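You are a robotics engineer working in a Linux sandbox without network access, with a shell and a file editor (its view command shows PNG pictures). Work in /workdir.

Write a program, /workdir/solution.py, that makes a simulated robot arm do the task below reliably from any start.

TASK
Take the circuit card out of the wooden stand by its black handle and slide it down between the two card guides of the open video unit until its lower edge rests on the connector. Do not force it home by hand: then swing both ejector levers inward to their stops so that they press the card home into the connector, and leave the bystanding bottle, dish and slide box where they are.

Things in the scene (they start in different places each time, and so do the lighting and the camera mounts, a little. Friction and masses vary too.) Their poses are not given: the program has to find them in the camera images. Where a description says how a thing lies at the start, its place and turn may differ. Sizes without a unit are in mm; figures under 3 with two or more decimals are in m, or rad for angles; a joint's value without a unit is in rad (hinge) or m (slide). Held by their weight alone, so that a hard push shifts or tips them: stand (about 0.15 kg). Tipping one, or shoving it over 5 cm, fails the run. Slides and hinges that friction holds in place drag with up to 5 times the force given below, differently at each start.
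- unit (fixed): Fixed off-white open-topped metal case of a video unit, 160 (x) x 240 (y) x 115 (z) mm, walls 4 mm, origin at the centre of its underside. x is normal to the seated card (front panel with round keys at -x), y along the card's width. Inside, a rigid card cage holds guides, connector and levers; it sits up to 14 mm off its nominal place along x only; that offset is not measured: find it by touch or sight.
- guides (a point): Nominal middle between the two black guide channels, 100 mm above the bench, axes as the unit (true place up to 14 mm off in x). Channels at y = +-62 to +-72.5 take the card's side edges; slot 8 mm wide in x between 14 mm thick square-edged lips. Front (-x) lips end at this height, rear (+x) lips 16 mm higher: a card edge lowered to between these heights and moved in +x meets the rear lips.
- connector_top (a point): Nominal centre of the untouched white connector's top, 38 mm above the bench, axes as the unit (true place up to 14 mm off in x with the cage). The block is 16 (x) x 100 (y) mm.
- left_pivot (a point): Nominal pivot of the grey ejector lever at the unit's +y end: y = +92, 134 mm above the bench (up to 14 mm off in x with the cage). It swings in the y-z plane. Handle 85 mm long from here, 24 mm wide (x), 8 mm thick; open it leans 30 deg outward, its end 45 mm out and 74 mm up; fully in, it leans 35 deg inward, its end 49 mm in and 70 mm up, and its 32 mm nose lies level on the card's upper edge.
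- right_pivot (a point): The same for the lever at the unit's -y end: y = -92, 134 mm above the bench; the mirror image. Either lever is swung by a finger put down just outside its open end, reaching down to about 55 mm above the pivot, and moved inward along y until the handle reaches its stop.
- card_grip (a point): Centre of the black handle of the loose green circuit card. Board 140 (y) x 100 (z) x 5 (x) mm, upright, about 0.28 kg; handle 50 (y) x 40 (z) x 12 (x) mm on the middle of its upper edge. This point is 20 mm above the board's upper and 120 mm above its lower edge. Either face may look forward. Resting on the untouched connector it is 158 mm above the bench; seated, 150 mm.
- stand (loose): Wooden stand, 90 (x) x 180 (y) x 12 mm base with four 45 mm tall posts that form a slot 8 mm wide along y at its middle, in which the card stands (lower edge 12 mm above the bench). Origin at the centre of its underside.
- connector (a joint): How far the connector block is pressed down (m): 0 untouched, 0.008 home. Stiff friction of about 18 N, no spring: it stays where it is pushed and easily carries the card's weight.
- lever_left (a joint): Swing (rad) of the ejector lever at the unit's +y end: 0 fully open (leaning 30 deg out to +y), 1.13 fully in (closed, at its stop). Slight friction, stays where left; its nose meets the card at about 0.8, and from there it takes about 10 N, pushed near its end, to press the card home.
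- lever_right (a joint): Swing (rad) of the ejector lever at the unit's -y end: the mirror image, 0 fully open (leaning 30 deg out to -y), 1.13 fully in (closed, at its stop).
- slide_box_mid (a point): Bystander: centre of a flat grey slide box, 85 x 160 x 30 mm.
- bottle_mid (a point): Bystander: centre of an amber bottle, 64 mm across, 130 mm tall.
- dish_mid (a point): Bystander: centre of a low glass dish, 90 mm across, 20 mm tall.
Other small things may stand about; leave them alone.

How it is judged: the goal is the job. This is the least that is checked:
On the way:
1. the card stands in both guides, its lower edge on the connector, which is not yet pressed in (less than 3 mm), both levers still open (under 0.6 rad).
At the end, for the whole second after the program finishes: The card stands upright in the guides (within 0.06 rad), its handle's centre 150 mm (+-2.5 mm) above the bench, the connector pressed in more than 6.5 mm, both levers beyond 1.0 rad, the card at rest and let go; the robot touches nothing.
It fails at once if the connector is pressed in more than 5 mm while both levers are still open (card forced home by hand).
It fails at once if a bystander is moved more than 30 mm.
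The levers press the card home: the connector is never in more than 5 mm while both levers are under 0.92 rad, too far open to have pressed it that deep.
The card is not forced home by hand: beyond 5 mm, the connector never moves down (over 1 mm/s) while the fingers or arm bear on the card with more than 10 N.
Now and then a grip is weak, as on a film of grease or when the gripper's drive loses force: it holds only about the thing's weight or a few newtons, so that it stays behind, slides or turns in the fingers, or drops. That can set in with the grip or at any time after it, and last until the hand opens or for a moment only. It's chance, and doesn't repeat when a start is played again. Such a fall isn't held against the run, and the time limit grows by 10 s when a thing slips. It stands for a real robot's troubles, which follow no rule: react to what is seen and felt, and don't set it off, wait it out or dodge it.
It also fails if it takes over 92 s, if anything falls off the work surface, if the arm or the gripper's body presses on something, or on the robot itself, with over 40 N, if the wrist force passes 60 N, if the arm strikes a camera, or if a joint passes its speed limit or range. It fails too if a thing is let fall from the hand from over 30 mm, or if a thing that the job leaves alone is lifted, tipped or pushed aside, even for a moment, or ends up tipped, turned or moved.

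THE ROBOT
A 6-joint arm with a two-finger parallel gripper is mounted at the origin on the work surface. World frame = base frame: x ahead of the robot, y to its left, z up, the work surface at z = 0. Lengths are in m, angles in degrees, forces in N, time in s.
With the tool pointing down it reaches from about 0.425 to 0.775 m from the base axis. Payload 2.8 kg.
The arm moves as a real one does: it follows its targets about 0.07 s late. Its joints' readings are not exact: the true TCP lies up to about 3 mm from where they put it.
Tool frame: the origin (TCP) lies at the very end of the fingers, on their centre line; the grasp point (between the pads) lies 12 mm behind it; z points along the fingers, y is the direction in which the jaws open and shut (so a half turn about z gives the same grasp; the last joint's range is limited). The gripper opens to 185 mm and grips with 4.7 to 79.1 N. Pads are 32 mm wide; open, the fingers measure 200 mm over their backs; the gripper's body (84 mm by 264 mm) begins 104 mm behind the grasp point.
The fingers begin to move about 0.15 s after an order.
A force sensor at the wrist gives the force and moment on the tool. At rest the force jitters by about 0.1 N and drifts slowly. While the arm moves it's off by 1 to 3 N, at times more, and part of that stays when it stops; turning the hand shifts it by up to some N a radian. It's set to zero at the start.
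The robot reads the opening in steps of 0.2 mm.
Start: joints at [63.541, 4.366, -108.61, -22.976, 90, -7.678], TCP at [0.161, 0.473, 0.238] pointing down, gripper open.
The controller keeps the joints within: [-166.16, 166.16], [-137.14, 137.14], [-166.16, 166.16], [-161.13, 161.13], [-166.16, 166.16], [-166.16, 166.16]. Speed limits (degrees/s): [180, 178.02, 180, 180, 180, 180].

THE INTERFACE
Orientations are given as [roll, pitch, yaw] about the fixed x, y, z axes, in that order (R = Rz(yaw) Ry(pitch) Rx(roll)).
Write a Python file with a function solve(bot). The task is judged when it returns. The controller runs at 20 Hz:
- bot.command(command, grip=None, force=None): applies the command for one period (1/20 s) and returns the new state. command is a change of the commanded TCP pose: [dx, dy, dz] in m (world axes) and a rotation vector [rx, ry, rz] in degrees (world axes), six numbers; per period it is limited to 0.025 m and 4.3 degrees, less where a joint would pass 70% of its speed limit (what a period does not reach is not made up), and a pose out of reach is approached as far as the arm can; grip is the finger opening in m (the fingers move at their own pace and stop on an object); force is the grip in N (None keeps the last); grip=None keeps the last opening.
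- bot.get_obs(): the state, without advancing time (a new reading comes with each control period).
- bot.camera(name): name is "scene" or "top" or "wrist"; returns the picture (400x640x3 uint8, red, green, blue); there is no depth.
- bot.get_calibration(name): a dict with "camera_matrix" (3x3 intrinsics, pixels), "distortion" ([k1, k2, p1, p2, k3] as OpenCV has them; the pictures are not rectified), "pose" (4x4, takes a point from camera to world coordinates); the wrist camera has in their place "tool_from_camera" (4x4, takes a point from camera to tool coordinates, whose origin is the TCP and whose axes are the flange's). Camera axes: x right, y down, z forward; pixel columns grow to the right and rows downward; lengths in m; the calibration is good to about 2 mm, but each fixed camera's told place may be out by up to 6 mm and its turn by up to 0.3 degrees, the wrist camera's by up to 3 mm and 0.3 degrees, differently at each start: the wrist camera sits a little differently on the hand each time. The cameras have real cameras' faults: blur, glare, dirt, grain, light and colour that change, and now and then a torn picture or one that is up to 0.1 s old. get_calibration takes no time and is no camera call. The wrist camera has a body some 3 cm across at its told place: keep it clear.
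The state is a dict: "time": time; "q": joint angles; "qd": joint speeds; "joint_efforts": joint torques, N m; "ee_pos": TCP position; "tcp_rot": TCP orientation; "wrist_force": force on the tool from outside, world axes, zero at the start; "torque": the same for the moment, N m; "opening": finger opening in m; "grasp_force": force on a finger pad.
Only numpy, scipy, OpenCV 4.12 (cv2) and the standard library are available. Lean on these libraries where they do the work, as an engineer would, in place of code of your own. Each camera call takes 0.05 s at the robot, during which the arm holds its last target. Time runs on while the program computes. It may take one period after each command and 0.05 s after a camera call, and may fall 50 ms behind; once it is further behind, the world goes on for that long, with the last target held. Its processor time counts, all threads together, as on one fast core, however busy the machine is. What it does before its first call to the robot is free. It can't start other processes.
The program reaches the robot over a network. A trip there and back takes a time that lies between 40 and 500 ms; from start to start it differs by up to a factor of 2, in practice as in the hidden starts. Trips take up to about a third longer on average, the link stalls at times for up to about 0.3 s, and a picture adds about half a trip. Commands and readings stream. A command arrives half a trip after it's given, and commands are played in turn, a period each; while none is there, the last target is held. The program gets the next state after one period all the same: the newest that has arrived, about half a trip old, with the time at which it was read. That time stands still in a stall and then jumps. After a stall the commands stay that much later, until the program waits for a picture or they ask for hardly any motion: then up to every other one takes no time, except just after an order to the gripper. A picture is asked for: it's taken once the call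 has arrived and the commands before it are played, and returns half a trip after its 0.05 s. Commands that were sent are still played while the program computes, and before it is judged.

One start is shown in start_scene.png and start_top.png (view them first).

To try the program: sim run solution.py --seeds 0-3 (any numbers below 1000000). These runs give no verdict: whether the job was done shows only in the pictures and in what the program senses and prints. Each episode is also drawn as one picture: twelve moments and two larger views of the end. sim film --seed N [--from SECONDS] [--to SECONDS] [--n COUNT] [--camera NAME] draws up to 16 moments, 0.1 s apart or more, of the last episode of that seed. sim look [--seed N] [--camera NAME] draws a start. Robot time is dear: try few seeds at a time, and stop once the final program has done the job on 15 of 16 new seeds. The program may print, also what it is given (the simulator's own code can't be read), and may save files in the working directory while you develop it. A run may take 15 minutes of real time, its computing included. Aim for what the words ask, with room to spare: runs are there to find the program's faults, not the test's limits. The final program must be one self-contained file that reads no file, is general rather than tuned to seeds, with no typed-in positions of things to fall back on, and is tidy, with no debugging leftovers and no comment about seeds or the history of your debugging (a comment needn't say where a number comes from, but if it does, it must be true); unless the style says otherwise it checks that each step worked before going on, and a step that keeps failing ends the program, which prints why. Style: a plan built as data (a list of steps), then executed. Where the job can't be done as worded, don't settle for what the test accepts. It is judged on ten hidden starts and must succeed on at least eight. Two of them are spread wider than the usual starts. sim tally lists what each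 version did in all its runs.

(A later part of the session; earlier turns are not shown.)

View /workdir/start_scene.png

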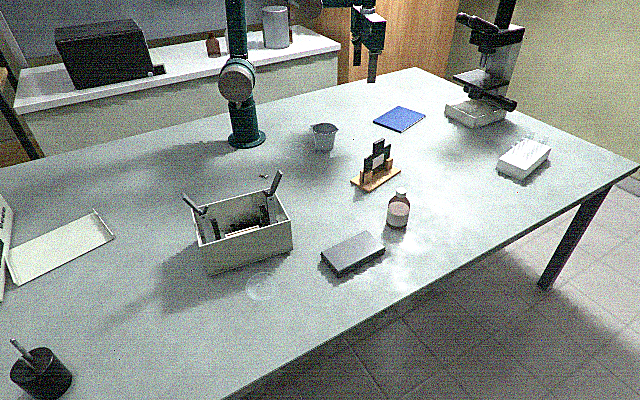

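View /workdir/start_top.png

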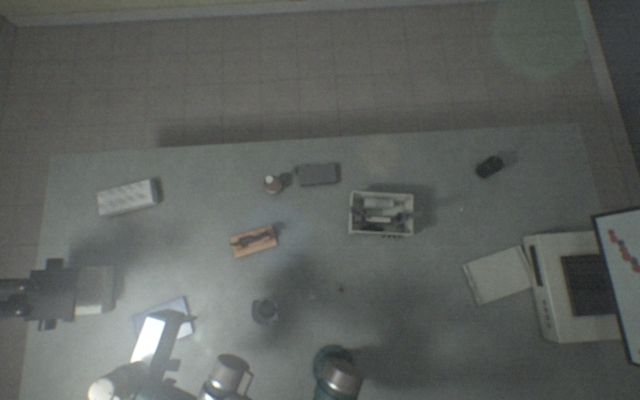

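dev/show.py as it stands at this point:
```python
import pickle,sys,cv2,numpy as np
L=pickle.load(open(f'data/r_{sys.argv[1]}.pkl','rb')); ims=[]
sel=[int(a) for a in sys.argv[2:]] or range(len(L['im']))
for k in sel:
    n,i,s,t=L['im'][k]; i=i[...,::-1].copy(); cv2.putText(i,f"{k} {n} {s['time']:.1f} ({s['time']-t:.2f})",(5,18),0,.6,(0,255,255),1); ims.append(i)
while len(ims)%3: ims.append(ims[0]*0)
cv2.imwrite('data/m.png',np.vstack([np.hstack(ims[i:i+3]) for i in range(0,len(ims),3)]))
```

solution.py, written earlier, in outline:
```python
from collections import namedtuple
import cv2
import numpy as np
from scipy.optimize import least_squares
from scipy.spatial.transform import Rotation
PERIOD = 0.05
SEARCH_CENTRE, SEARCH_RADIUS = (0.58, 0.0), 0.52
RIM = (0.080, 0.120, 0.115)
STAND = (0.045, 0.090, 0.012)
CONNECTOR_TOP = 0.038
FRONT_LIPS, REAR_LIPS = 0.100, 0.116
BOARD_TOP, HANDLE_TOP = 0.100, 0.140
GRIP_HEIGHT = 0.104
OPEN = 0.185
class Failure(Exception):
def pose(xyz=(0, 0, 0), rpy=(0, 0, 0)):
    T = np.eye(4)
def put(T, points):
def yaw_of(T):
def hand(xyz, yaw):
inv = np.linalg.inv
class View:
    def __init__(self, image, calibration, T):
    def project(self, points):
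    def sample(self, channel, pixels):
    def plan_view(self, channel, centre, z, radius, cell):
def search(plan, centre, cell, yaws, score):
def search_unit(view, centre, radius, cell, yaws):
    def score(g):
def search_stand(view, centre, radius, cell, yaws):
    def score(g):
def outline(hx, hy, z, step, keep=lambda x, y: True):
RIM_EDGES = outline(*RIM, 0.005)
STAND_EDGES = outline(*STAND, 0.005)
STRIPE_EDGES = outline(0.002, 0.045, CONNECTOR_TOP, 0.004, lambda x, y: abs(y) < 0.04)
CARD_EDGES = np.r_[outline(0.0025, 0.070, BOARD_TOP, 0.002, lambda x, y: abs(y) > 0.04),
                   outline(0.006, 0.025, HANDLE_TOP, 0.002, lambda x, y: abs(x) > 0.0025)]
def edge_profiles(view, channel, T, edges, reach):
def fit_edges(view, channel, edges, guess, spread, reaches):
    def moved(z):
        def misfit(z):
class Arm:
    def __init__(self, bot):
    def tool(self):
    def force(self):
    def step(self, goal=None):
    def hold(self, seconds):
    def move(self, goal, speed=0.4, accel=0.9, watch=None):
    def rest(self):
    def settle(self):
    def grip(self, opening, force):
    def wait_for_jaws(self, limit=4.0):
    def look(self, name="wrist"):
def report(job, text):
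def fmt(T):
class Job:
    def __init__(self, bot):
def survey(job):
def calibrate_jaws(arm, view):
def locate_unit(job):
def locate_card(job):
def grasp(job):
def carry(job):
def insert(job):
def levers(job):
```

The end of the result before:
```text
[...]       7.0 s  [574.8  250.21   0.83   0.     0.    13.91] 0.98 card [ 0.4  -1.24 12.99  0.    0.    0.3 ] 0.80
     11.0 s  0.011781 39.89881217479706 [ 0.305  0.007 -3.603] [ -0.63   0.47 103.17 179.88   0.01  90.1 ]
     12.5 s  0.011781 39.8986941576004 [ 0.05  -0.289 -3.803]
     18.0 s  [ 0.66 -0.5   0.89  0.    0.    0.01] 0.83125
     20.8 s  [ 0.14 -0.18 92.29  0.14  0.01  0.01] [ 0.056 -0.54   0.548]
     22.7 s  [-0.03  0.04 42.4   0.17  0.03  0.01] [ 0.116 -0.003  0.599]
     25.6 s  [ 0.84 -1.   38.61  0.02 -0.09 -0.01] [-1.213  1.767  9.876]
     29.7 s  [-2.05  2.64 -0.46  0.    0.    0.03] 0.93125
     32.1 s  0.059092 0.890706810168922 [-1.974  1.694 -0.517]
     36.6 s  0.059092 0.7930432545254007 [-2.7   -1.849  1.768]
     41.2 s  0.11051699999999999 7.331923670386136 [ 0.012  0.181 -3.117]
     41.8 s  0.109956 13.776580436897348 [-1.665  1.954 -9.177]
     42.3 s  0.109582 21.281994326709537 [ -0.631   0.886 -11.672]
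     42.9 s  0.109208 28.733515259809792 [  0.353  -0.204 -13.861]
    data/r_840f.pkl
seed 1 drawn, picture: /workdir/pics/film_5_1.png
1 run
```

```bash
cd /workdir; python3 dev/show.py 840f
```

View /workdir/data/m.png

View /workdir/pics/film_5_1.png

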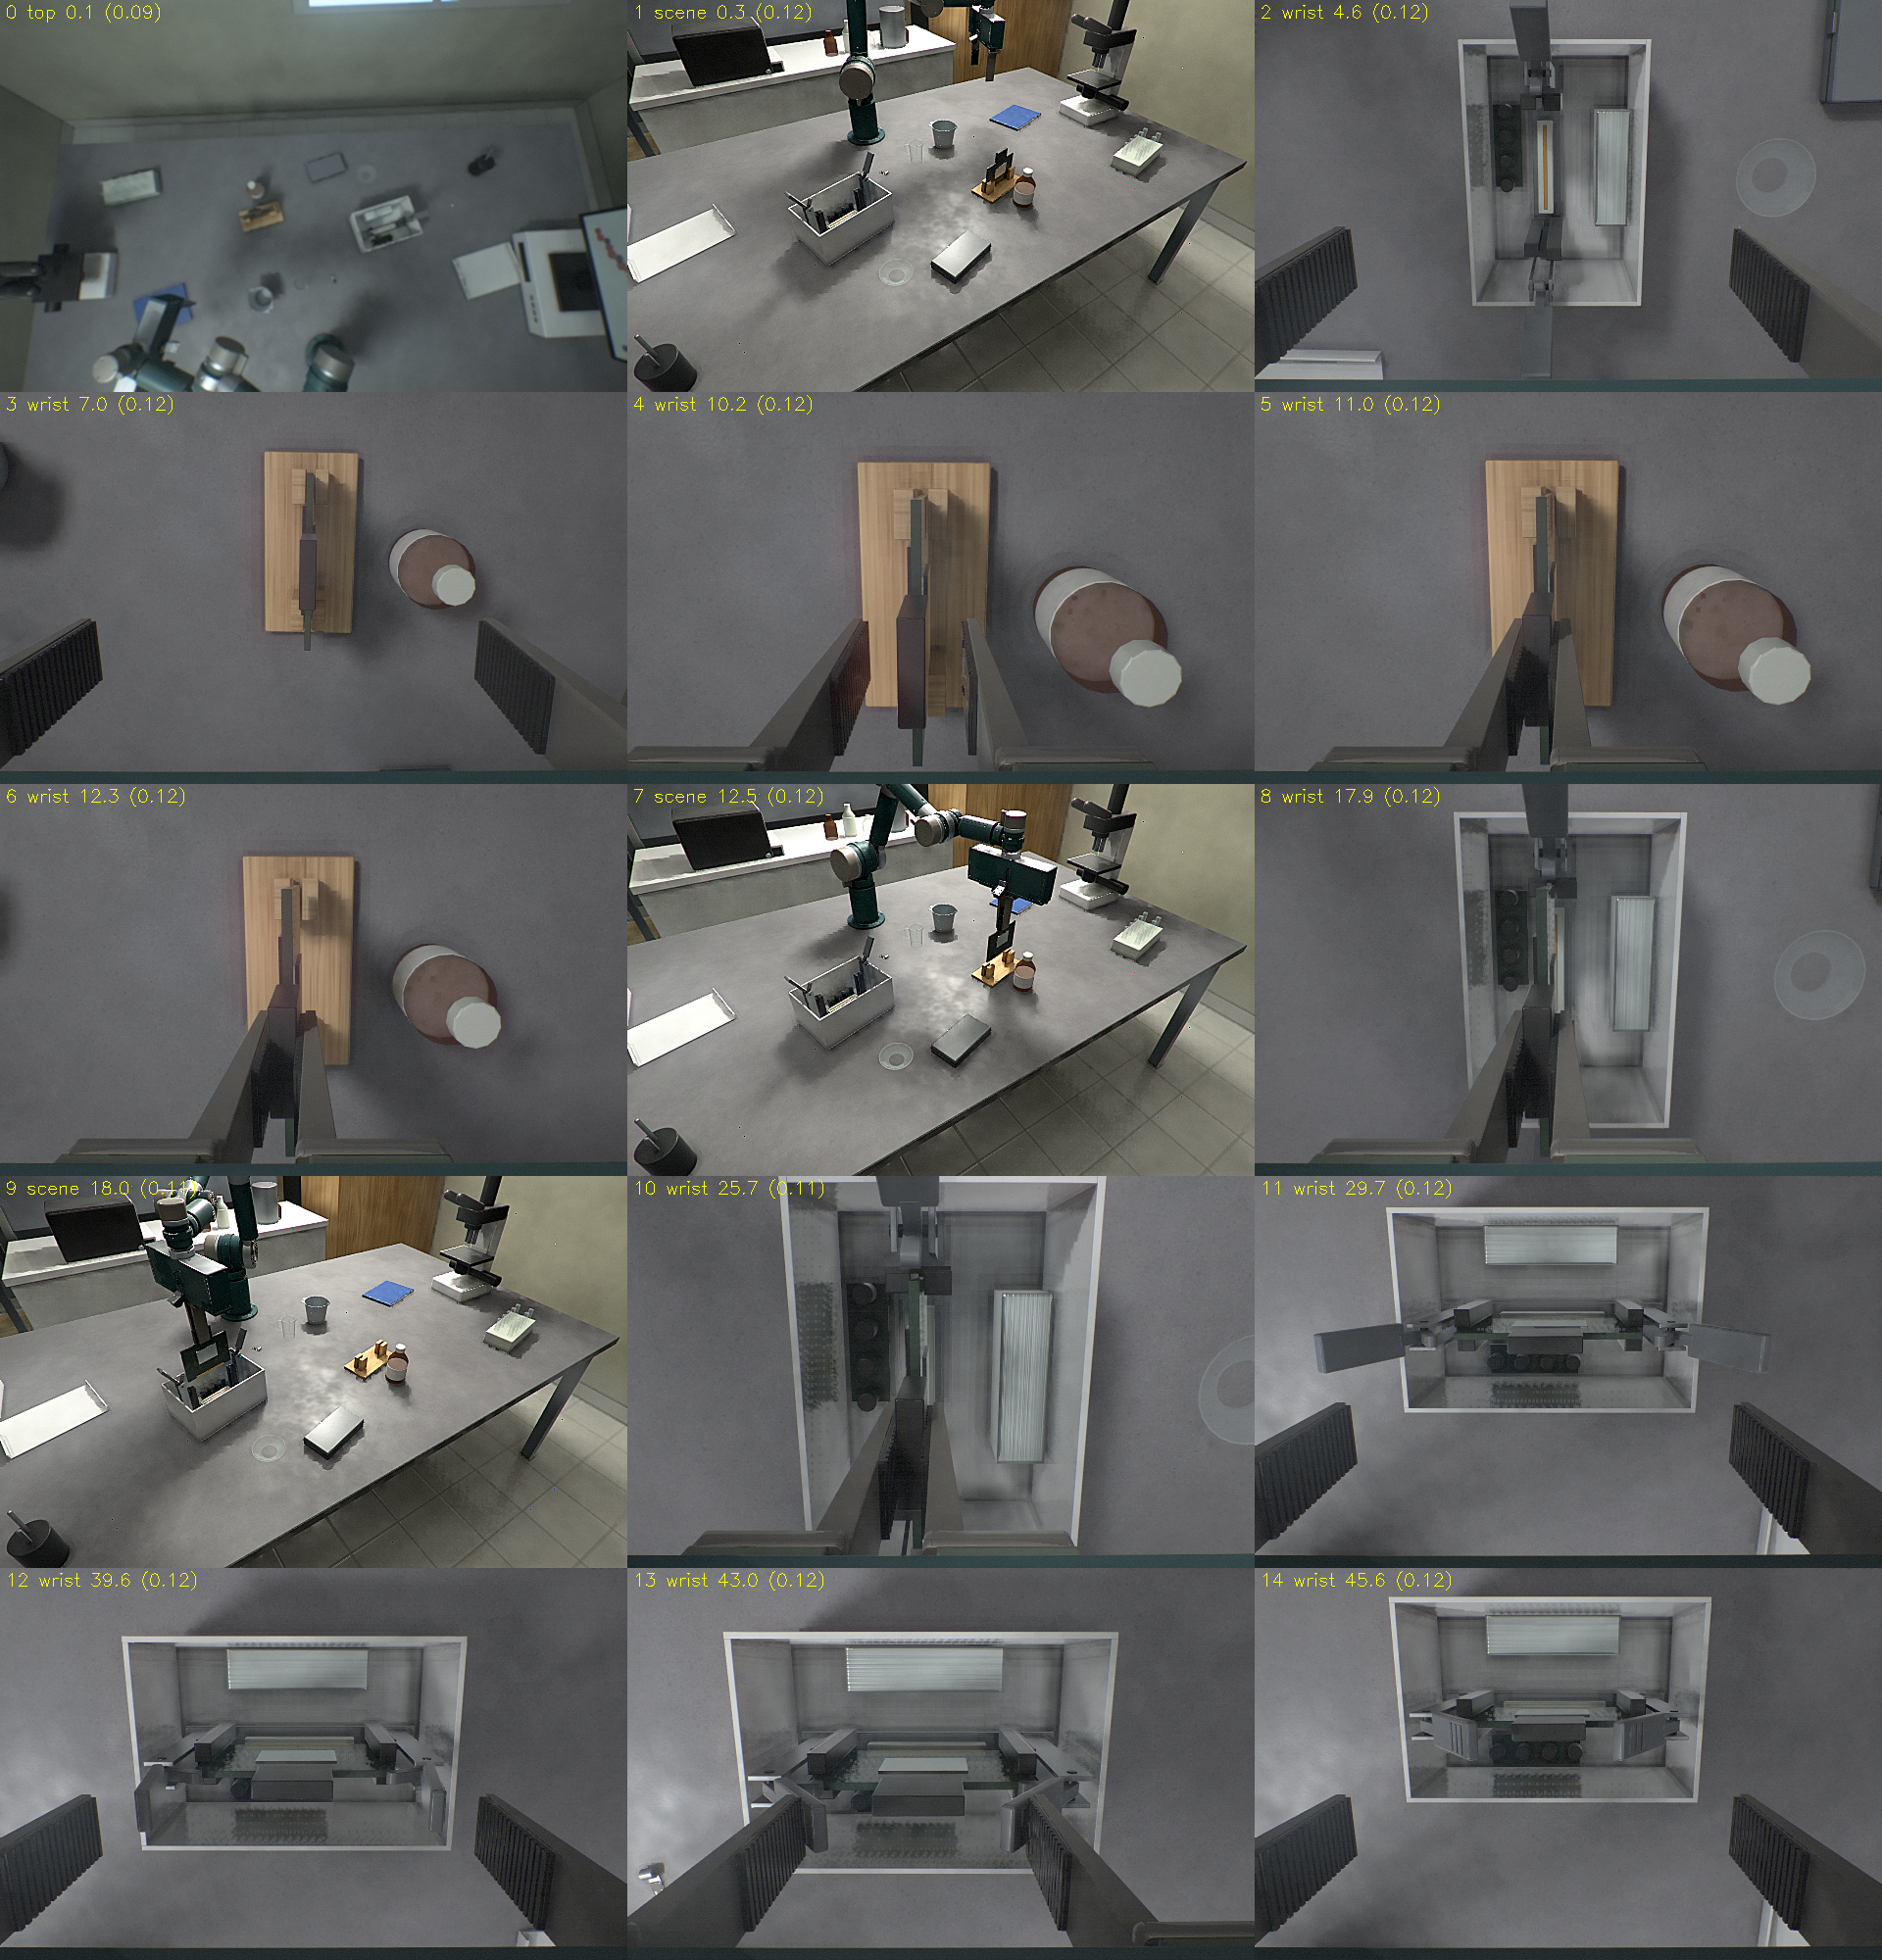

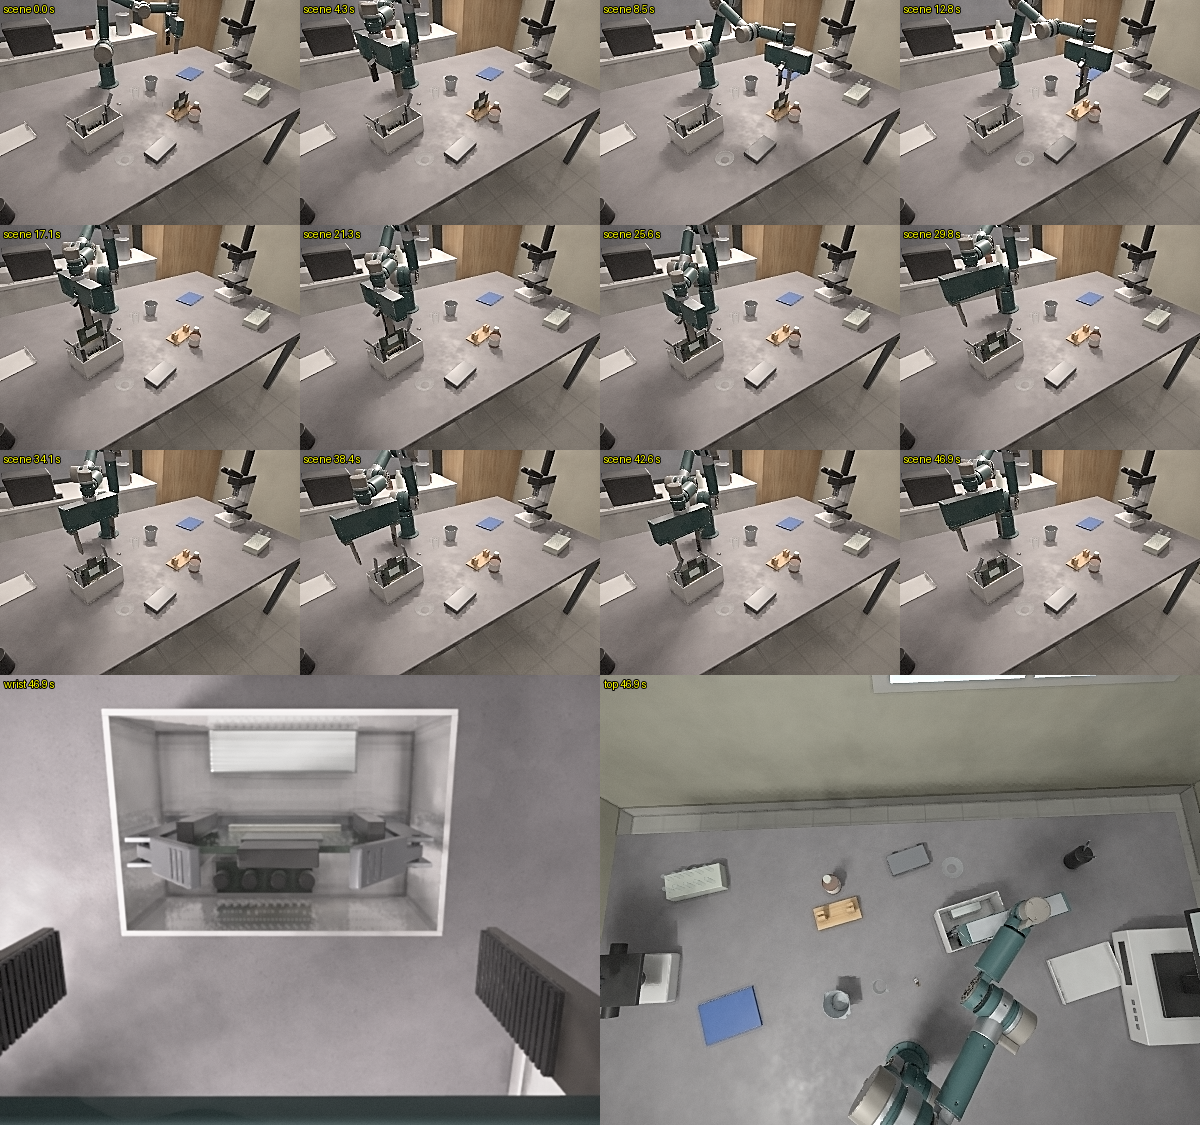

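```bash
cd /workdir; cat > dev/tr.py <<'E'
import pickle,sys,numpy as np
np.set_printoptions(precision=2,suppress=True,linewidth=200,floatmode='fixed')
L=pickle.load(open(f'data/r_{sys.argv[1]}.pkl','rb')); a,b=float(sys.argv[2]),float(sys.argv[3]); k=int(sys.argv[4]) if len(sys.argv)>4 else 1
p=np.zeros(3)
for i,(c,kw,s) in enumerate(L['s']):
    p=p+c[:3]
    if a<=s['time']<=b and (i%k==0 or kw): print(f"{s['time']:.2f}",f"{p[2]*1e3:.2f}",s['ee_pos']*1e3,s['wrist_force'],s['torque'],f"{s['opening']*1e3:.1f} {s['grasp_force']:.1f}",kw or '')
E
python3 dev/tr.py 840f 10.1 12 2; echo; python3 dev/tr.py 840f 24 26.2; echo; python3 dev/tr.py 840f 40 43.3
python3 - <<'E'
import pickle,cv2,numpy as np
L=pickle.load(open('data/r_840f.pkl','rb'))
z=lambda i:cv2.resize((255*(i/255.)**.7).astype(np.uint8)[70:400,230:360,::-1],None,fx=3.6,fy=3.6,interpolation=cv2.INTER_CUBIC)
cv2.imwrite('data/z.png',np.hstack([z(L['im'][k][1]) for k in(4,5,6,8)]))
E
```

View /workdir/data/z.png

```text
10.26 -120.41 [575.01 249.25 117.00] [0.65 0.98 0.08] [-0.01  0.00 -0.01] 45.1 0.0 {'grip': 0, 'force': 40}
10.31 -120.41 [575.10 249.04 116.99] [0.65 0.86 0.01] [-0.00  0.01 -0.01] 45.1 0.0 
10.41 -120.41 [575.28 248.62 116.99] [0.61 0.87 0.20] [-0.02  0.02 -0.01] 44.7 0.0 
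10.51 -120.41 [575.11 248.28 116.77] [0.88 0.93 0.21] [-0.00  0.01 -0.01] 32.0 0.0 
10.61 -120.41 [574.95 248.07 116.60] [0.82 1.07 0.02] [-0.02  0.00 -0.02] 13.8 0.0 
10.71 -120.41 [574.95 248.03 116.61] [-0.10  1.02  0.38] [-0.05  0.32 -0.01] 11.8 39.9 
10.81 -120.41 [574.94 248.03 116.62] [ 0.12  0.96 -1.90] [-0.03  0.16 -0.00] 11.8 39.9 
11.03 -120.04 [575.17 248.09 116.85] [ 0.86  1.07 -3.70] [-0.01 -0.01 -0.01] 11.8 39.9 
11.12 -117.14 [575.19 248.10 117.07] [ 0.89  1.03 -4.40] [-0.03 -0.01 -0.01] 11.8 39.9 
11.22 -111.63 [574.90 248.02 119.34] [ 0.47  0.86 -4.64] [-0.02  0.01 -0.01] 11.8 39.9 
11.32 -104.03 [575.24 248.12 125.43] [ 0.63  1.43 -4.30] [-0.01 -0.01  0.00] 11.8 39.9 
11.43 -95.11 [575.68 248.26 133.90] [ 0.81  0.82 -4.58] [-0.03 -0.01 -0.01] 11.8 39.9 
11.53 -85.72 [575.90 248.32 143.35] [ 0.74  0.40 -4.26] [-0.02  0.01 -0.01] 11.8 39.9 
11.62 -76.79 [576.01 248.36 153.01] [ 0.51  0.54 -3.89] [-0.03 -0.01 -0.01] 11.8 39.9 
11.72 -69.20 [576.12 248.39 162.14] [ 0.56  0.45 -3.47] [-0.02  0.00 -0.00] 11.8 39.9 
11.82 -63.68 [576.18 248.41 169.85] [ 0.76  0.96 -3.26] [-0.01  0.00 -0.01] 11.8 39.9 
11.93 -60.78 [576.20 248.41 175.40] [ 0.90  0.85 -3.06] [-0.03 -0.01 -0.00] 11.8 39.9 

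24.03 -94.01 [ 491.91 -276.92  144.69] [ 0.98  1.00 -3.71] [-0.02  0.01 -0.01] 11.8 39.9 
24.08 -94.11 [ 491.91 -276.92  144.59] [ 0.81  0.94 -3.84] [-0.03  0.00 -0.02] 11.8 39.9 
24.13 -94.21 [ 491.91 -276.92  144.49] [ 0.71  0.91 -3.63] [-0.03 -0.00 -0.01] 11.8 39.9 
24.18 -94.31 [ 491.90 -276.92  144.38] [ 0.65  0.97 -3.60] [-0.03  0.00 -0.01] 11.8 39.9 
24.23 -94.41 [ 491.90 -276.92  144.29] [ 0.67  0.96 -3.66] [-0.03 -0.02 -0.01] 11.8 39.9 
24.28 -94.51 [ 491.90 -276.92  144.18] [ 0.69  0.93 -3.57] [-0.03  0.01 -0.01] 11.8 39.9 
24.33 -94.61 [ 491.91 -276.91  144.09] [ 0.70  0.92 -3.65] [-0.03  0.00 -0.01] 11.8 39.9 
24.38 -94.71 [ 491.90 -276.92  143.99] [ 0.64  1.05 -3.85] [-0.02 -0.01 -0.00] 11.8 39.9 
24.43 -94.81 [ 491.91 -276.92  143.89] [ 0.59  1.00 -3.74] [-0.03 -0.01 -0.01] 11.8 39.9 
24.48 -94.91 [ 491.90 -276.92  143.79] [ 0.79  1.06 -3.75] [-0.02  0.00 -0.01] 11.8 39.9 
24.53 -95.01 [ 491.91 -276.92  143.69] [ 0.60  1.06 -3.73] [-0.03  0.00 -0.01] 11.8 39.9 
24.58 -95.11 [ 491.90 -276.92  143.58] [ 0.80  1.08 -3.80] [-0.02  0.02 -0.01] 11.8 39.9 
24.63 -95.21 [ 491.90 -276.92  143.49] [ 0.78  1.05 -3.68] [-0.03 -0.00 -0.01] 11.8 39.9 
24.68 -95.31 [ 491.90 -276.91  143.38] [ 0.78  1.05 -3.60] [-0.03 -0.01  0.00] 11.8 39.9 
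24.73 -95.41 [ 491.91 -276.91  143.29] [ 0.91  1.12 -3.71] [-0.03  0.01 -0.01] 11.8 39.9 
24.78 -95.51 [ 491.90 -276.91  143.18] [ 0.76  1.24 -3.82] [-0.03  0.00 -0.02] 11.8 39.9 
24.83 -95.61 [ 491.90 -276.92  143.08] [ 0.64  1.07 -3.70] [-0.03  0.00 -0.02] 11.8 39.9 
24.88 -95.71 [ 491.90 -276.92  142.98] [ 0.76  0.85 -3.60] [-0.03  0.00 -0.02] 11.8 39.9 
24.93 -95.81 [ 491.90 -276.92  142.89] [ 0.76  1.03 -3.70] [-0.03 -0.01 -0.01] 11.8 39.9 
24.98 -95.91 [ 491.90 -276.92  142.79] [ 0.62  1.21 -3.27] [ 0.01  0.04 -0.02] 11.8 39.9 
25.03 -96.01 [ 491.98 -276.96  142.79] [ 0.71  1.10 -2.87] [ 0.00  0.04 -0.01] 11.8 39.9 
25.08 -96.11 [ 492.01 -276.99  142.75] [ 0.81  1.35 -2.31] [ 0.02  0.07 -0.03] 11.8 39.9 
25.13 -96.21 [ 492.06 -277.01  142.72] [ 0.40  1.52 -1.79] [ 0.04  0.10 -0.01] 11.8 39.9 
25.18 -96.31 [ 492.11 -277.06  142.71] [ 0.40  1.55 -1.21] [ 0.07  0.13 -0.02] 11.8 39.9 
25.23 -96.41 [ 492.16 -277.09  142.69] [ 0.26  1.67 -0.51] [ 0.11  0.16 -0.02] 11.8 39.9 
25.28 -96.51 [ 492.21 -277.12  142.68] [0.40 1.88 0.34] [ 0.13  0.19 -0.04] 11.8 39.9 
25.33 -96.61 [ 492.25 -277.15  142.65] [0.13 2.07 1.21] [ 0.18  0.24 -0.03] 11.8 39.9 
25.38 -96.71 [ 492.30 -277.20  142.63] [-0.12  2.22  2.12] [ 0.23  0.28 -0.04] 11.8 39.9 
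25.43 -96.71 [ 492.35 -277.23  142.63] [-0.25  2.44  3.43] [ 0.28  0.36 -0.04] 11.8 39.9 
25.48 -96.71 [ 492.41 -277.26  142.62] [-0.51  2.53  4.25] [ 0.36  0.41 -0.02] 11.8 39.9 
25.53 -96.71 [ 492.41 -277.27  142.60] [-0.42  2.79  4.83] [ 0.39  0.44 -0.02] 11.8 39.9 
25.58 -96.71 [ 492.41 -277.27  142.61] [-0.65  2.90  5.33] [ 0.38  0.43 -0.03] 11.8 39.9 
25.63 -96.71 [ 492.42 -277.27  142.62] [-0.61  2.78  5.90] [ 0.39  0.45 -0.02] 11.8 39.9 
25.79 -96.71 [ 492.42 -277.26  142.62] [-0.56  2.74  5.67] [ 0.38  0.45 -0.04] 11.8 39.9 {'grip': 0.04, 'force': 40}
25.84 -96.71 [ 492.41 -277.27  142.62] [-0.55  2.80  5.66] [ 0.38  0.44 -0.03] 11.8 39.9 
25.89 -96.71 [ 492.41 -277.25  142.60] [-0.59  2.81  5.78] [ 0.38  0.43 -0.03] 11.8 39.9 
25.94 -96.71 [ 492.40 -277.27  142.59] [1.07 1.92 2.08] [ 0.16 -0.05 -0.04] 12.2 1.3 
25.99 -96.71 [ 492.22 -277.14  142.25] [0.93 0.98 0.65] [ 0.00 -0.02 -0.00] 17.0 0.0 
26.04 -96.71 [ 492.03 -276.99  141.85] [0.96 0.82 0.19] [ 0.00  0.00 -0.02] 24.9 0.0 
26.09 -96.71 [ 491.91 -276.93  141.62] [0.96 0.74 0.07] [-0.01 -0.01 -0.01] 33.5 0.0 
26.14 -96.71 [ 491.91 -276.91  141.58] [ 0.85  0.64 -0.12] [-0.01 -0.00 -0.01] 37.8 0.0 
26.19 -96.71 [ 491.90 -276.91  141.56] [ 0.65  0.74 -0.04] [-0.02  0.01 -0.02] 39.3 0.0 

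40.02 -44.26 [ 489.45 -275.05  201.78] [-1.40 -0.77 -0.75] [-0.02 -0.01  0.01] 184.6 0.0 
40.08 -45.19 [ 489.12 -274.80  196.83] [-2.04 -0.47 -1.07] [-0.02 -0.00  0.00] 184.6 0.0 
40.12 -45.19 [ 488.87 -274.63  193.44] [-1.94  0.10 -1.15] [-0.02  0.01 -0.00] 184.6 0.0 
40.17 -45.19 [ 488.85 -274.61  191.97] [-1.74  0.13 -0.74] [-0.01  0.01 -0.01] 184.6 0.0 
40.23 -45.19 [ 489.15 -274.83  192.13] [-1.61  0.14  0.66] [-0.02 -0.00 -0.02] 184.6 0.0 
40.27 -45.19 [ 489.27 -274.91  192.23] [-1.57 -0.36  0.41] [-0.02 -0.02  0.00] 184.6 0.0 
40.33 -45.19 [ 489.27 -274.92  192.23] [-1.71 -0.03  0.15] [-0.00 -0.01  0.01] 184.6 0.0 
40.38 -45.19 [ 489.27 -274.91  192.23] [-1.72 -0.10  0.38] [-0.01 -0.00 -0.01] 184.6 0.0 
40.42 -45.19 [ 489.26 -274.91  192.23] [-1.67 -0.09  0.27] [-0.03 -0.02 -0.00] 184.6 0.0 {'grip': 0.1, 'force': 10}
40.48 -45.19 [ 489.26 -274.91  192.23] [-1.78 -0.11  0.35] [-0.02  0.01 -0.00] 184.6 0.0 
40.52 -45.19 [ 489.26 -274.92  192.23] [-1.59 -0.07  0.20] [-0.01 -0.01 -0.00] 184.6 0.0 
40.58 -45.19 [ 489.27 -274.91  192.24] [-1.82 -0.18  0.26] [-0.02  0.00 -0.00] 184.4 0.0 
40.62 -45.19 [ 489.26 -274.91  192.23] [-1.55 -0.01  0.40] [0.00 0.01 0.00] 179.3 0.0 
40.67 -45.19 [ 489.27 -274.92  192.24] [-1.88 -0.16  0.46] [-0.01  0.01 -0.00] 171.5 0.0 
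40.73 -45.19 [ 489.23 -274.82  192.13] [-2.32  0.29 -3.47] [ 0.08  0.10 -0.02] 162.7 1.8 
40.77 -45.19 [ 489.21 -274.74  192.04] [-1.72 -0.34 -6.85] [-0.11  0.00 -0.01] 153.5 4.5 
40.83 -45.19 [ 489.25 -274.72  192.06] [-1.48 -0.07 -5.35] [-0.05 -0.01 -0.01] 144.4 4.2 
40.88 -45.19 [ 489.30 -274.70  192.13] [-1.73  0.20 -3.87] [ 0.01  0.01 -0.01] 134.8 4.0 
40.92 -45.19 [ 489.33 -274.67  192.16] [-1.75  0.43 -2.51] [ 0.07  0.06 -0.01] 125.5 3.9 
40.98 -45.19 [ 489.36 -274.65  192.18] [-1.57  0.54 -1.75] [ 0.11  0.07 -0.00] 116.1 4.0 
41.02 -45.19 [ 489.36 -274.62  192.15] [-1.31  0.30 -2.68] [ 0.07  0.02 -0.01] 110.5 7.7 
41.08 -45.19 [ 489.37 -274.62  192.16] [-1.84  0.17 -2.68] [ 0.04  0.04 -0.00] 110.5 7.3 
41.12 -45.19 [ 489.35 -274.63  192.15] [-1.56  0.14 -2.79] [ 0.03  0.06 -0.01] 110.5 7.3 
41.17 -45.19 [ 489.37 -274.62  192.16] [-1.64  0.09 -2.82] [ 0.03  0.06 -0.00] 110.5 7.3 
41.23 -45.19 [ 489.36 -274.63  192.16] [-1.71  0.08 -2.73] [ 0.02  0.05 -0.02] 110.5 7.3 
41.27 -45.19 [ 489.35 -274.63  192.14] [-0.32 -0.93 -6.28] [-0.21 -0.20 -0.06] 110.0 16.7 {'grip': 0.1, 'force': 20}
41.33 -45.19 [ 489.34 -274.62  192.11] [-0.73 -0.78 -4.75] [-0.18 -0.19 -0.03] 110.0 15.0 
41.38 -45.19 [ 489.35 -274.62  192.12] [-0.83 -0.66 -4.92] [-0.19 -0.17 -0.03] 110.0 14.8 
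41.42 -45.19 [ 489.35 -274.62  192.11] [-0.67 -0.84 -4.89] [-0.20 -0.18 -0.03] 110.0 14.8 
41.48 -45.19 [ 489.35 -274.61  192.12] [-1.25 -0.47 -5.50] [-0.10 -0.06 -0.02] 110.0 14.7 
41.52 -45.19 [ 489.38 -274.62  192.15] [-2.14  0.54 -7.04] [ 0.09  0.15 -0.03] 110.0 14.3 
41.58 -45.19 [ 489.38 -274.63  192.15] [-2.15  0.63 -6.94] [ 0.10  0.16 -0.03] 110.0 14.3 
41.62 -45.19 [ 489.38 -274.63  192.15] [-1.98  0.51 -6.95] [ 0.09  0.16 -0.03] 110.0 14.3 
41.67 -45.19 [ 489.37 -274.63  192.15] [-2.09  0.62 -6.97] [ 0.11  0.16 -0.03] 110.0 14.3 
41.73 -45.19 [ 489.41 -274.63  192.17] [-3.29  1.78 -8.67] [ 0.39  0.47 -0.02] 110.0 13.8 
41.77 -45.19 [ 489.40 -274.64  192.18] [-3.39  1.85 -8.79] [ 0.39  0.49 -0.03] 110.0 13.8 
41.83 -45.19 [ 489.38 -274.64  192.15] [ -2.29   0.55 -12.26] [ 0.08  0.22 -0.07] 109.6 22.4 {'grip': 0.1, 'force': 30}
41.88 -45.19 [ 489.39 -274.63  192.14] [ -2.22   0.74 -10.95] [ 0.12  0.21 -0.01] 109.6 21.4 
41.92 -45.19 [ 489.39 -274.65  192.15] [ -2.41   0.60 -11.04] [ 0.10  0.22 -0.00] 109.6 21.3 
41.98 -45.19 [ 489.39 -274.63  192.15] [ -2.30   0.78 -11.04] [ 0.11  0.22 -0.02] 109.6 21.3 
42.02 -45.19 [ 489.39 -274.64  192.15] [ -2.36   0.72 -11.18] [ 0.12  0.21 -0.01] 109.6 21.3 
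42.08 -45.19 [ 489.39 -274.64  192.15] [ -2.42   0.82 -10.94] [0.12 0.22 0.00] 109.6 21.3 
42.12 -45.19 [ 489.39 -274.63  192.14] [ -2.46   0.75 -11.02] [ 0.11  0.21 -0.00] 109.6 21.3 
42.17 -45.19 [ 489.39 -274.63  192.14] [ -2.33   0.70 -11.14] [ 0.11  0.22 -0.00] 109.6 21.3 
42.23 -45.19 [ 489.38 -274.64  192.14] [ -2.43   0.67 -11.12] [ 0.11  0.21 -0.00] 109.6 21.3 
42.27 -45.19 [ 489.39 -274.64  192.15] [ -2.29   0.77 -10.92] [ 0.11  0.22 -0.01] 109.6 21.3 
42.33 -45.19 [ 489.39 -274.63  192.15] [ -2.35   0.78 -11.29] [ 0.11  0.21 -0.00] 109.6 21.3 
42.38 -45.19 [ 489.36 -274.64  192.11] [ -1.29  -0.38 -14.50] [-0.18 -0.05 -0.04] 109.2 29.6 {'grip': 0.1, 'force': 40}
42.42 -45.19 [ 489.38 -274.63  192.12] [ -1.28  -0.13 -13.48] [-0.12 -0.06 -0.02] 109.2 28.8 
42.48 -45.19 [ 489.37 -274.64  192.12] [ -1.15  -0.24 -13.52] [-0.16 -0.05 -0.02] 109.2 28.7 
42.52 -45.19 [ 489.37 -274.64  192.11] [ -1.28  -0.18 -13.52] [-0.16 -0.04 -0.02] 109.2 28.7 
42.58 -45.19 [ 489.36 -274.64  192.12] [ -1.19  -0.41 -13.49] [-0.15 -0.06 -0.03] 109.2 28.7 
42.62 -45.19 [ 489.37 -274.65  192.12] [ -1.27  -0.14 -13.55] [-0.15 -0.05 -0.03] 109.2 28.7 
42.67 -45.19 [ 489.37 -274.63  192.10] [ -1.42  -0.26 -13.62] [-0.15 -0.05 -0.02] 109.2 28.7 
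42.73 -45.19 [ 489.37 -274.64  192.11] [ -1.30  -0.15 -13.45] [-0.16 -0.05 -0.02] 109.2 28.7 
42.77 -45.19 [ 489.37 -274.63  192.11] [ -1.40  -0.21 -13.76] [-0.14 -0.04 -0.02] 109.2 28.7 
42.83 -45.19 [ 489.37 -274.64  192.11] [ -1.36  -0.33 -13.59] [-0.14 -0.05 -0.02] 109.2 28.7 
42.88 -45.19 [ 489.37 -274.64  192.13] [ -1.37  -0.31 -13.48] [-0.15 -0.05 -0.01] 109.2 28.7 
43.04 -45.19 [ 489.37 -274.63  192.12] [ -1.27  -0.30 -13.53] [-0.14 -0.04 -0.03] 109.2 28.7 {'grip': 0.185, 'force': 40}
43.09 -45.19 [ 489.38 -274.64  192.13] [ -1.31  -0.20 -13.55] [-0.14 -0.04 -0.04] 109.2 28.7 
43.14 -45.19 [ 489.37 -274.65  192.12] [ -1.29  -0.21 -13.57] [-0.14 -0.06 -0.02] 109.2 28.7 
43.19 -45.19 [ 489.38 -274.63  192.12] [ -2.09   0.34 -11.59] [0.01 0.10 0.00] 109.6 21.8 
43.24 -45.19 [ 489.80 -274.98  192.91] [-2.73 -0.52 -0.50] [-0.04  0.08  0.00] 114.4 0.0 
43.29 -45.19 [ 490.46 -275.44  194.06] [-1.70 -0.24  0.31] [-0.05  0.01 -0.00] 122.1 0.0
```

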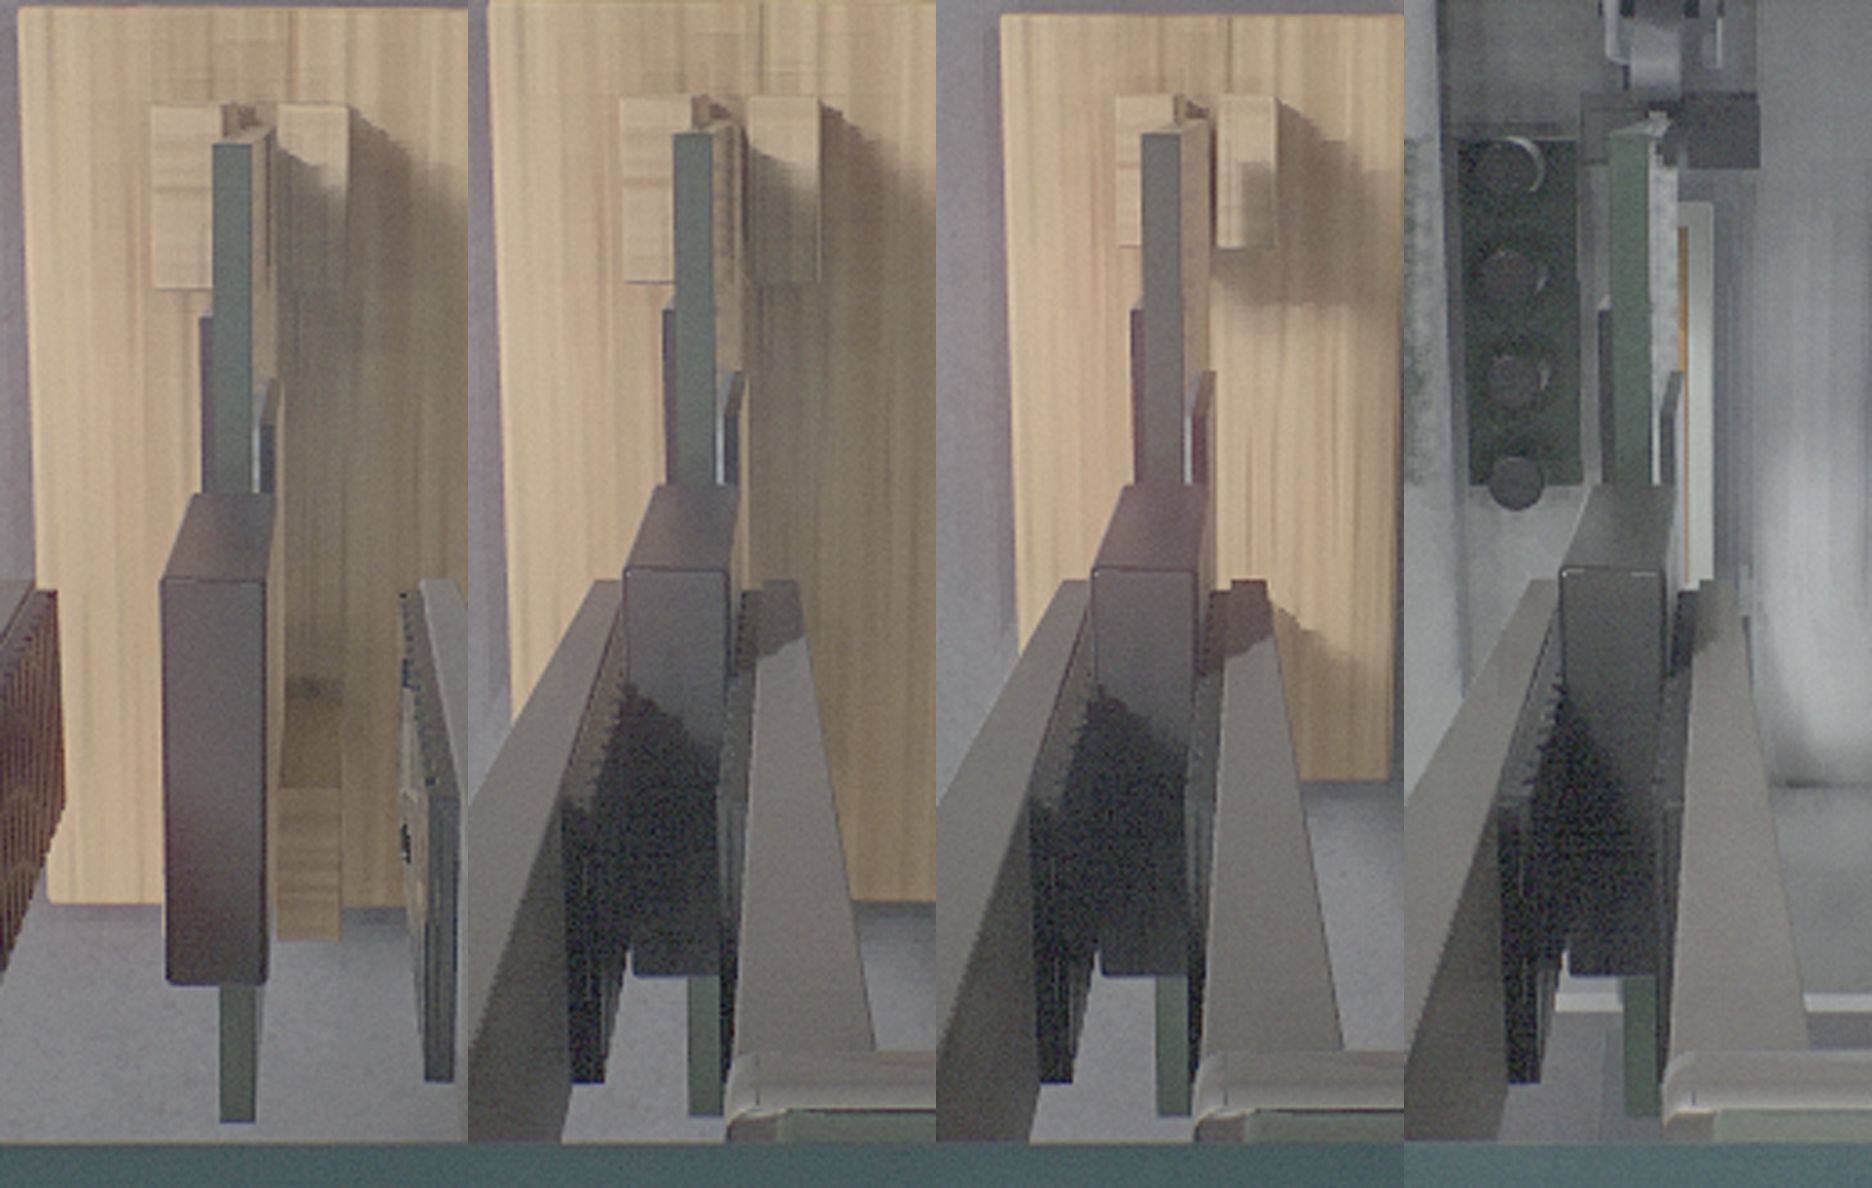

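```bash
cd /workdir; cat > dev/t3.py <<'E'
import sys,pickle,time; sys.path.insert(0,'.')
from solution import *
np.set_printoptions(precision=2,suppress=True,linewidth=150)
L=pickle.load(open('data/r_840f.pkl','rb')); M=np.array(L['cal']['wrist']['tool_from_camera']); M[1,3]+=.001774
ENDS=[(0.07,.1,(-.0018,.0018)),(-.07,.1,(-.0018,.0018)),(.025,.14,(-.005,.005)),(-.025,.14,(-.0055,-.002)),(.025,.1,(-.005,.003))]
def ends(view,T,dy,dz,tilt):
    g=cv2.Sobel(np.log(cv2.GaussianBlur(view.image.astype(np.float32),(0,0),.7)+15),-1,0,1,ksize=3)/8
    g=np.linalg.norm(cv2.blur(g,(7,1)),axis=2)
    Y,Z,A=[a.ravel() for a in np.meshgrid(dy,dz,np.radians(tilt))]; out=[]
    for y,z,xs in ENDS:
        z=z-.12
        P=np.c_[np.full_like(Y,np.mean(xs)),Y+y*np.cos(A)-z*np.sin(A),Z+.12+y*np.sin(A)+z*np.cos(A)]
        out.append(view.sample(g,view.project(put(T,P)).reshape(len(dz),-1,2)).ravel())
    out=np.array(out); sc=np.tanh(out/.1).sum(0); o=np.argsort(-sc)
    return [(np.r_[Y[k]*1e3,Z[k]*1e3,np.degrees(A[k])],sc[k],out[:,k]) for k in o[[0,10,50,200]]]
for k in (5,6,8,10):
    n,im,s,_=L['im'][k]; v=View(im,L['cal']['wrist'],M)
    H=inv(hand((0,0,.104),90))
    T,sh=fit_edges(v,v.dark,CARD_EDGES,H,(.002,.003,.003,0,0,.5),(6,3,2)); print(k,fmt(inv(H)@T),sh)
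    t=time.time()
    for r in ends(v,T,np.arange(-.006,.0061,.0004),np.arange(-.036,.005,.001),np.arange(-10,10.1,.5)): print('  ',*r)
    print(time.time()-t)
E
python3 dev/t3.py
```

```text
5 [ 0.07  1.18 -0.81  0.    0.   -0.01] 0.5645161290322581
   [ 0.   1.  -0.5] 3.847518 [0.24 0.3  0.09 0.24 0.02]
   [ 0.  1. -1.] 3.6770682 [0.2  0.12 0.08 0.28 0.02]
   [-0.4  1.   0. ] 3.155221 [0.17 0.37 0.08 0.04 0.02]
   [-3.6 -6.  -1.5] 2.828291 [0.   0.32 0.1  0.62 0.  ]
0.050061941146850586
6 [ 0.1   1.1  -0.83  0.    0.    0.  ] 0.5564516129032258
   [ 0.   0.  -0.5] 3.7273855 [0.29 0.34 0.07 0.57 0.01]
   [-0.4  0.  -0.5] 3.5693314 [0.12 0.36 0.07 0.32 0.01]
   [ 1.6  4.  -3.5] 3.1636927 [0.28 0.31 0.01 0.31 0.01]
   [-0.8 -3.   1. ] 2.7946608 [0.18 0.01 0.07 0.29 0.01]
0.05110001564025879
8 [0.12 0.97 0.29 0.   0.   0.04] 0.5564516129032258
   [ 0.  -1.  -0.5] 3.684752 [0.11 0.13 0.08 0.43 0.04]
   [1.2 1.  0. ] 3.2950447 [0.15 0.11 0.06 0.41 0.01]
   [ 0.  -2.  -1.5] 2.9440124 [0.08 0.11 0.01 0.55 0.04]
   [2.  3.  0.5] 2.688522 [0.04 0.1  0.06 0.17 0.01]
0.048094749450683594
10 [0.21 2.23 2.11 0.   0.   0.03] 0.4838709677419355
   [-1.2 -3.  -0.5] 3.838937 [0.18 0.25 0.14 0.13 0.02]
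   [ 5.2  0.  -8. ] 3.5859466 [0.31 0.14 0.1  0.05 0.05]
   [ 6.  1. -8.] 3.405712 [0.24 0.13 0.09 0.08 0.02]
   [ 3.2 -7.  -8. ] 3.1643524 [0.29 0.09 0.05 0.04 0.06]
0.041674137115478516
```

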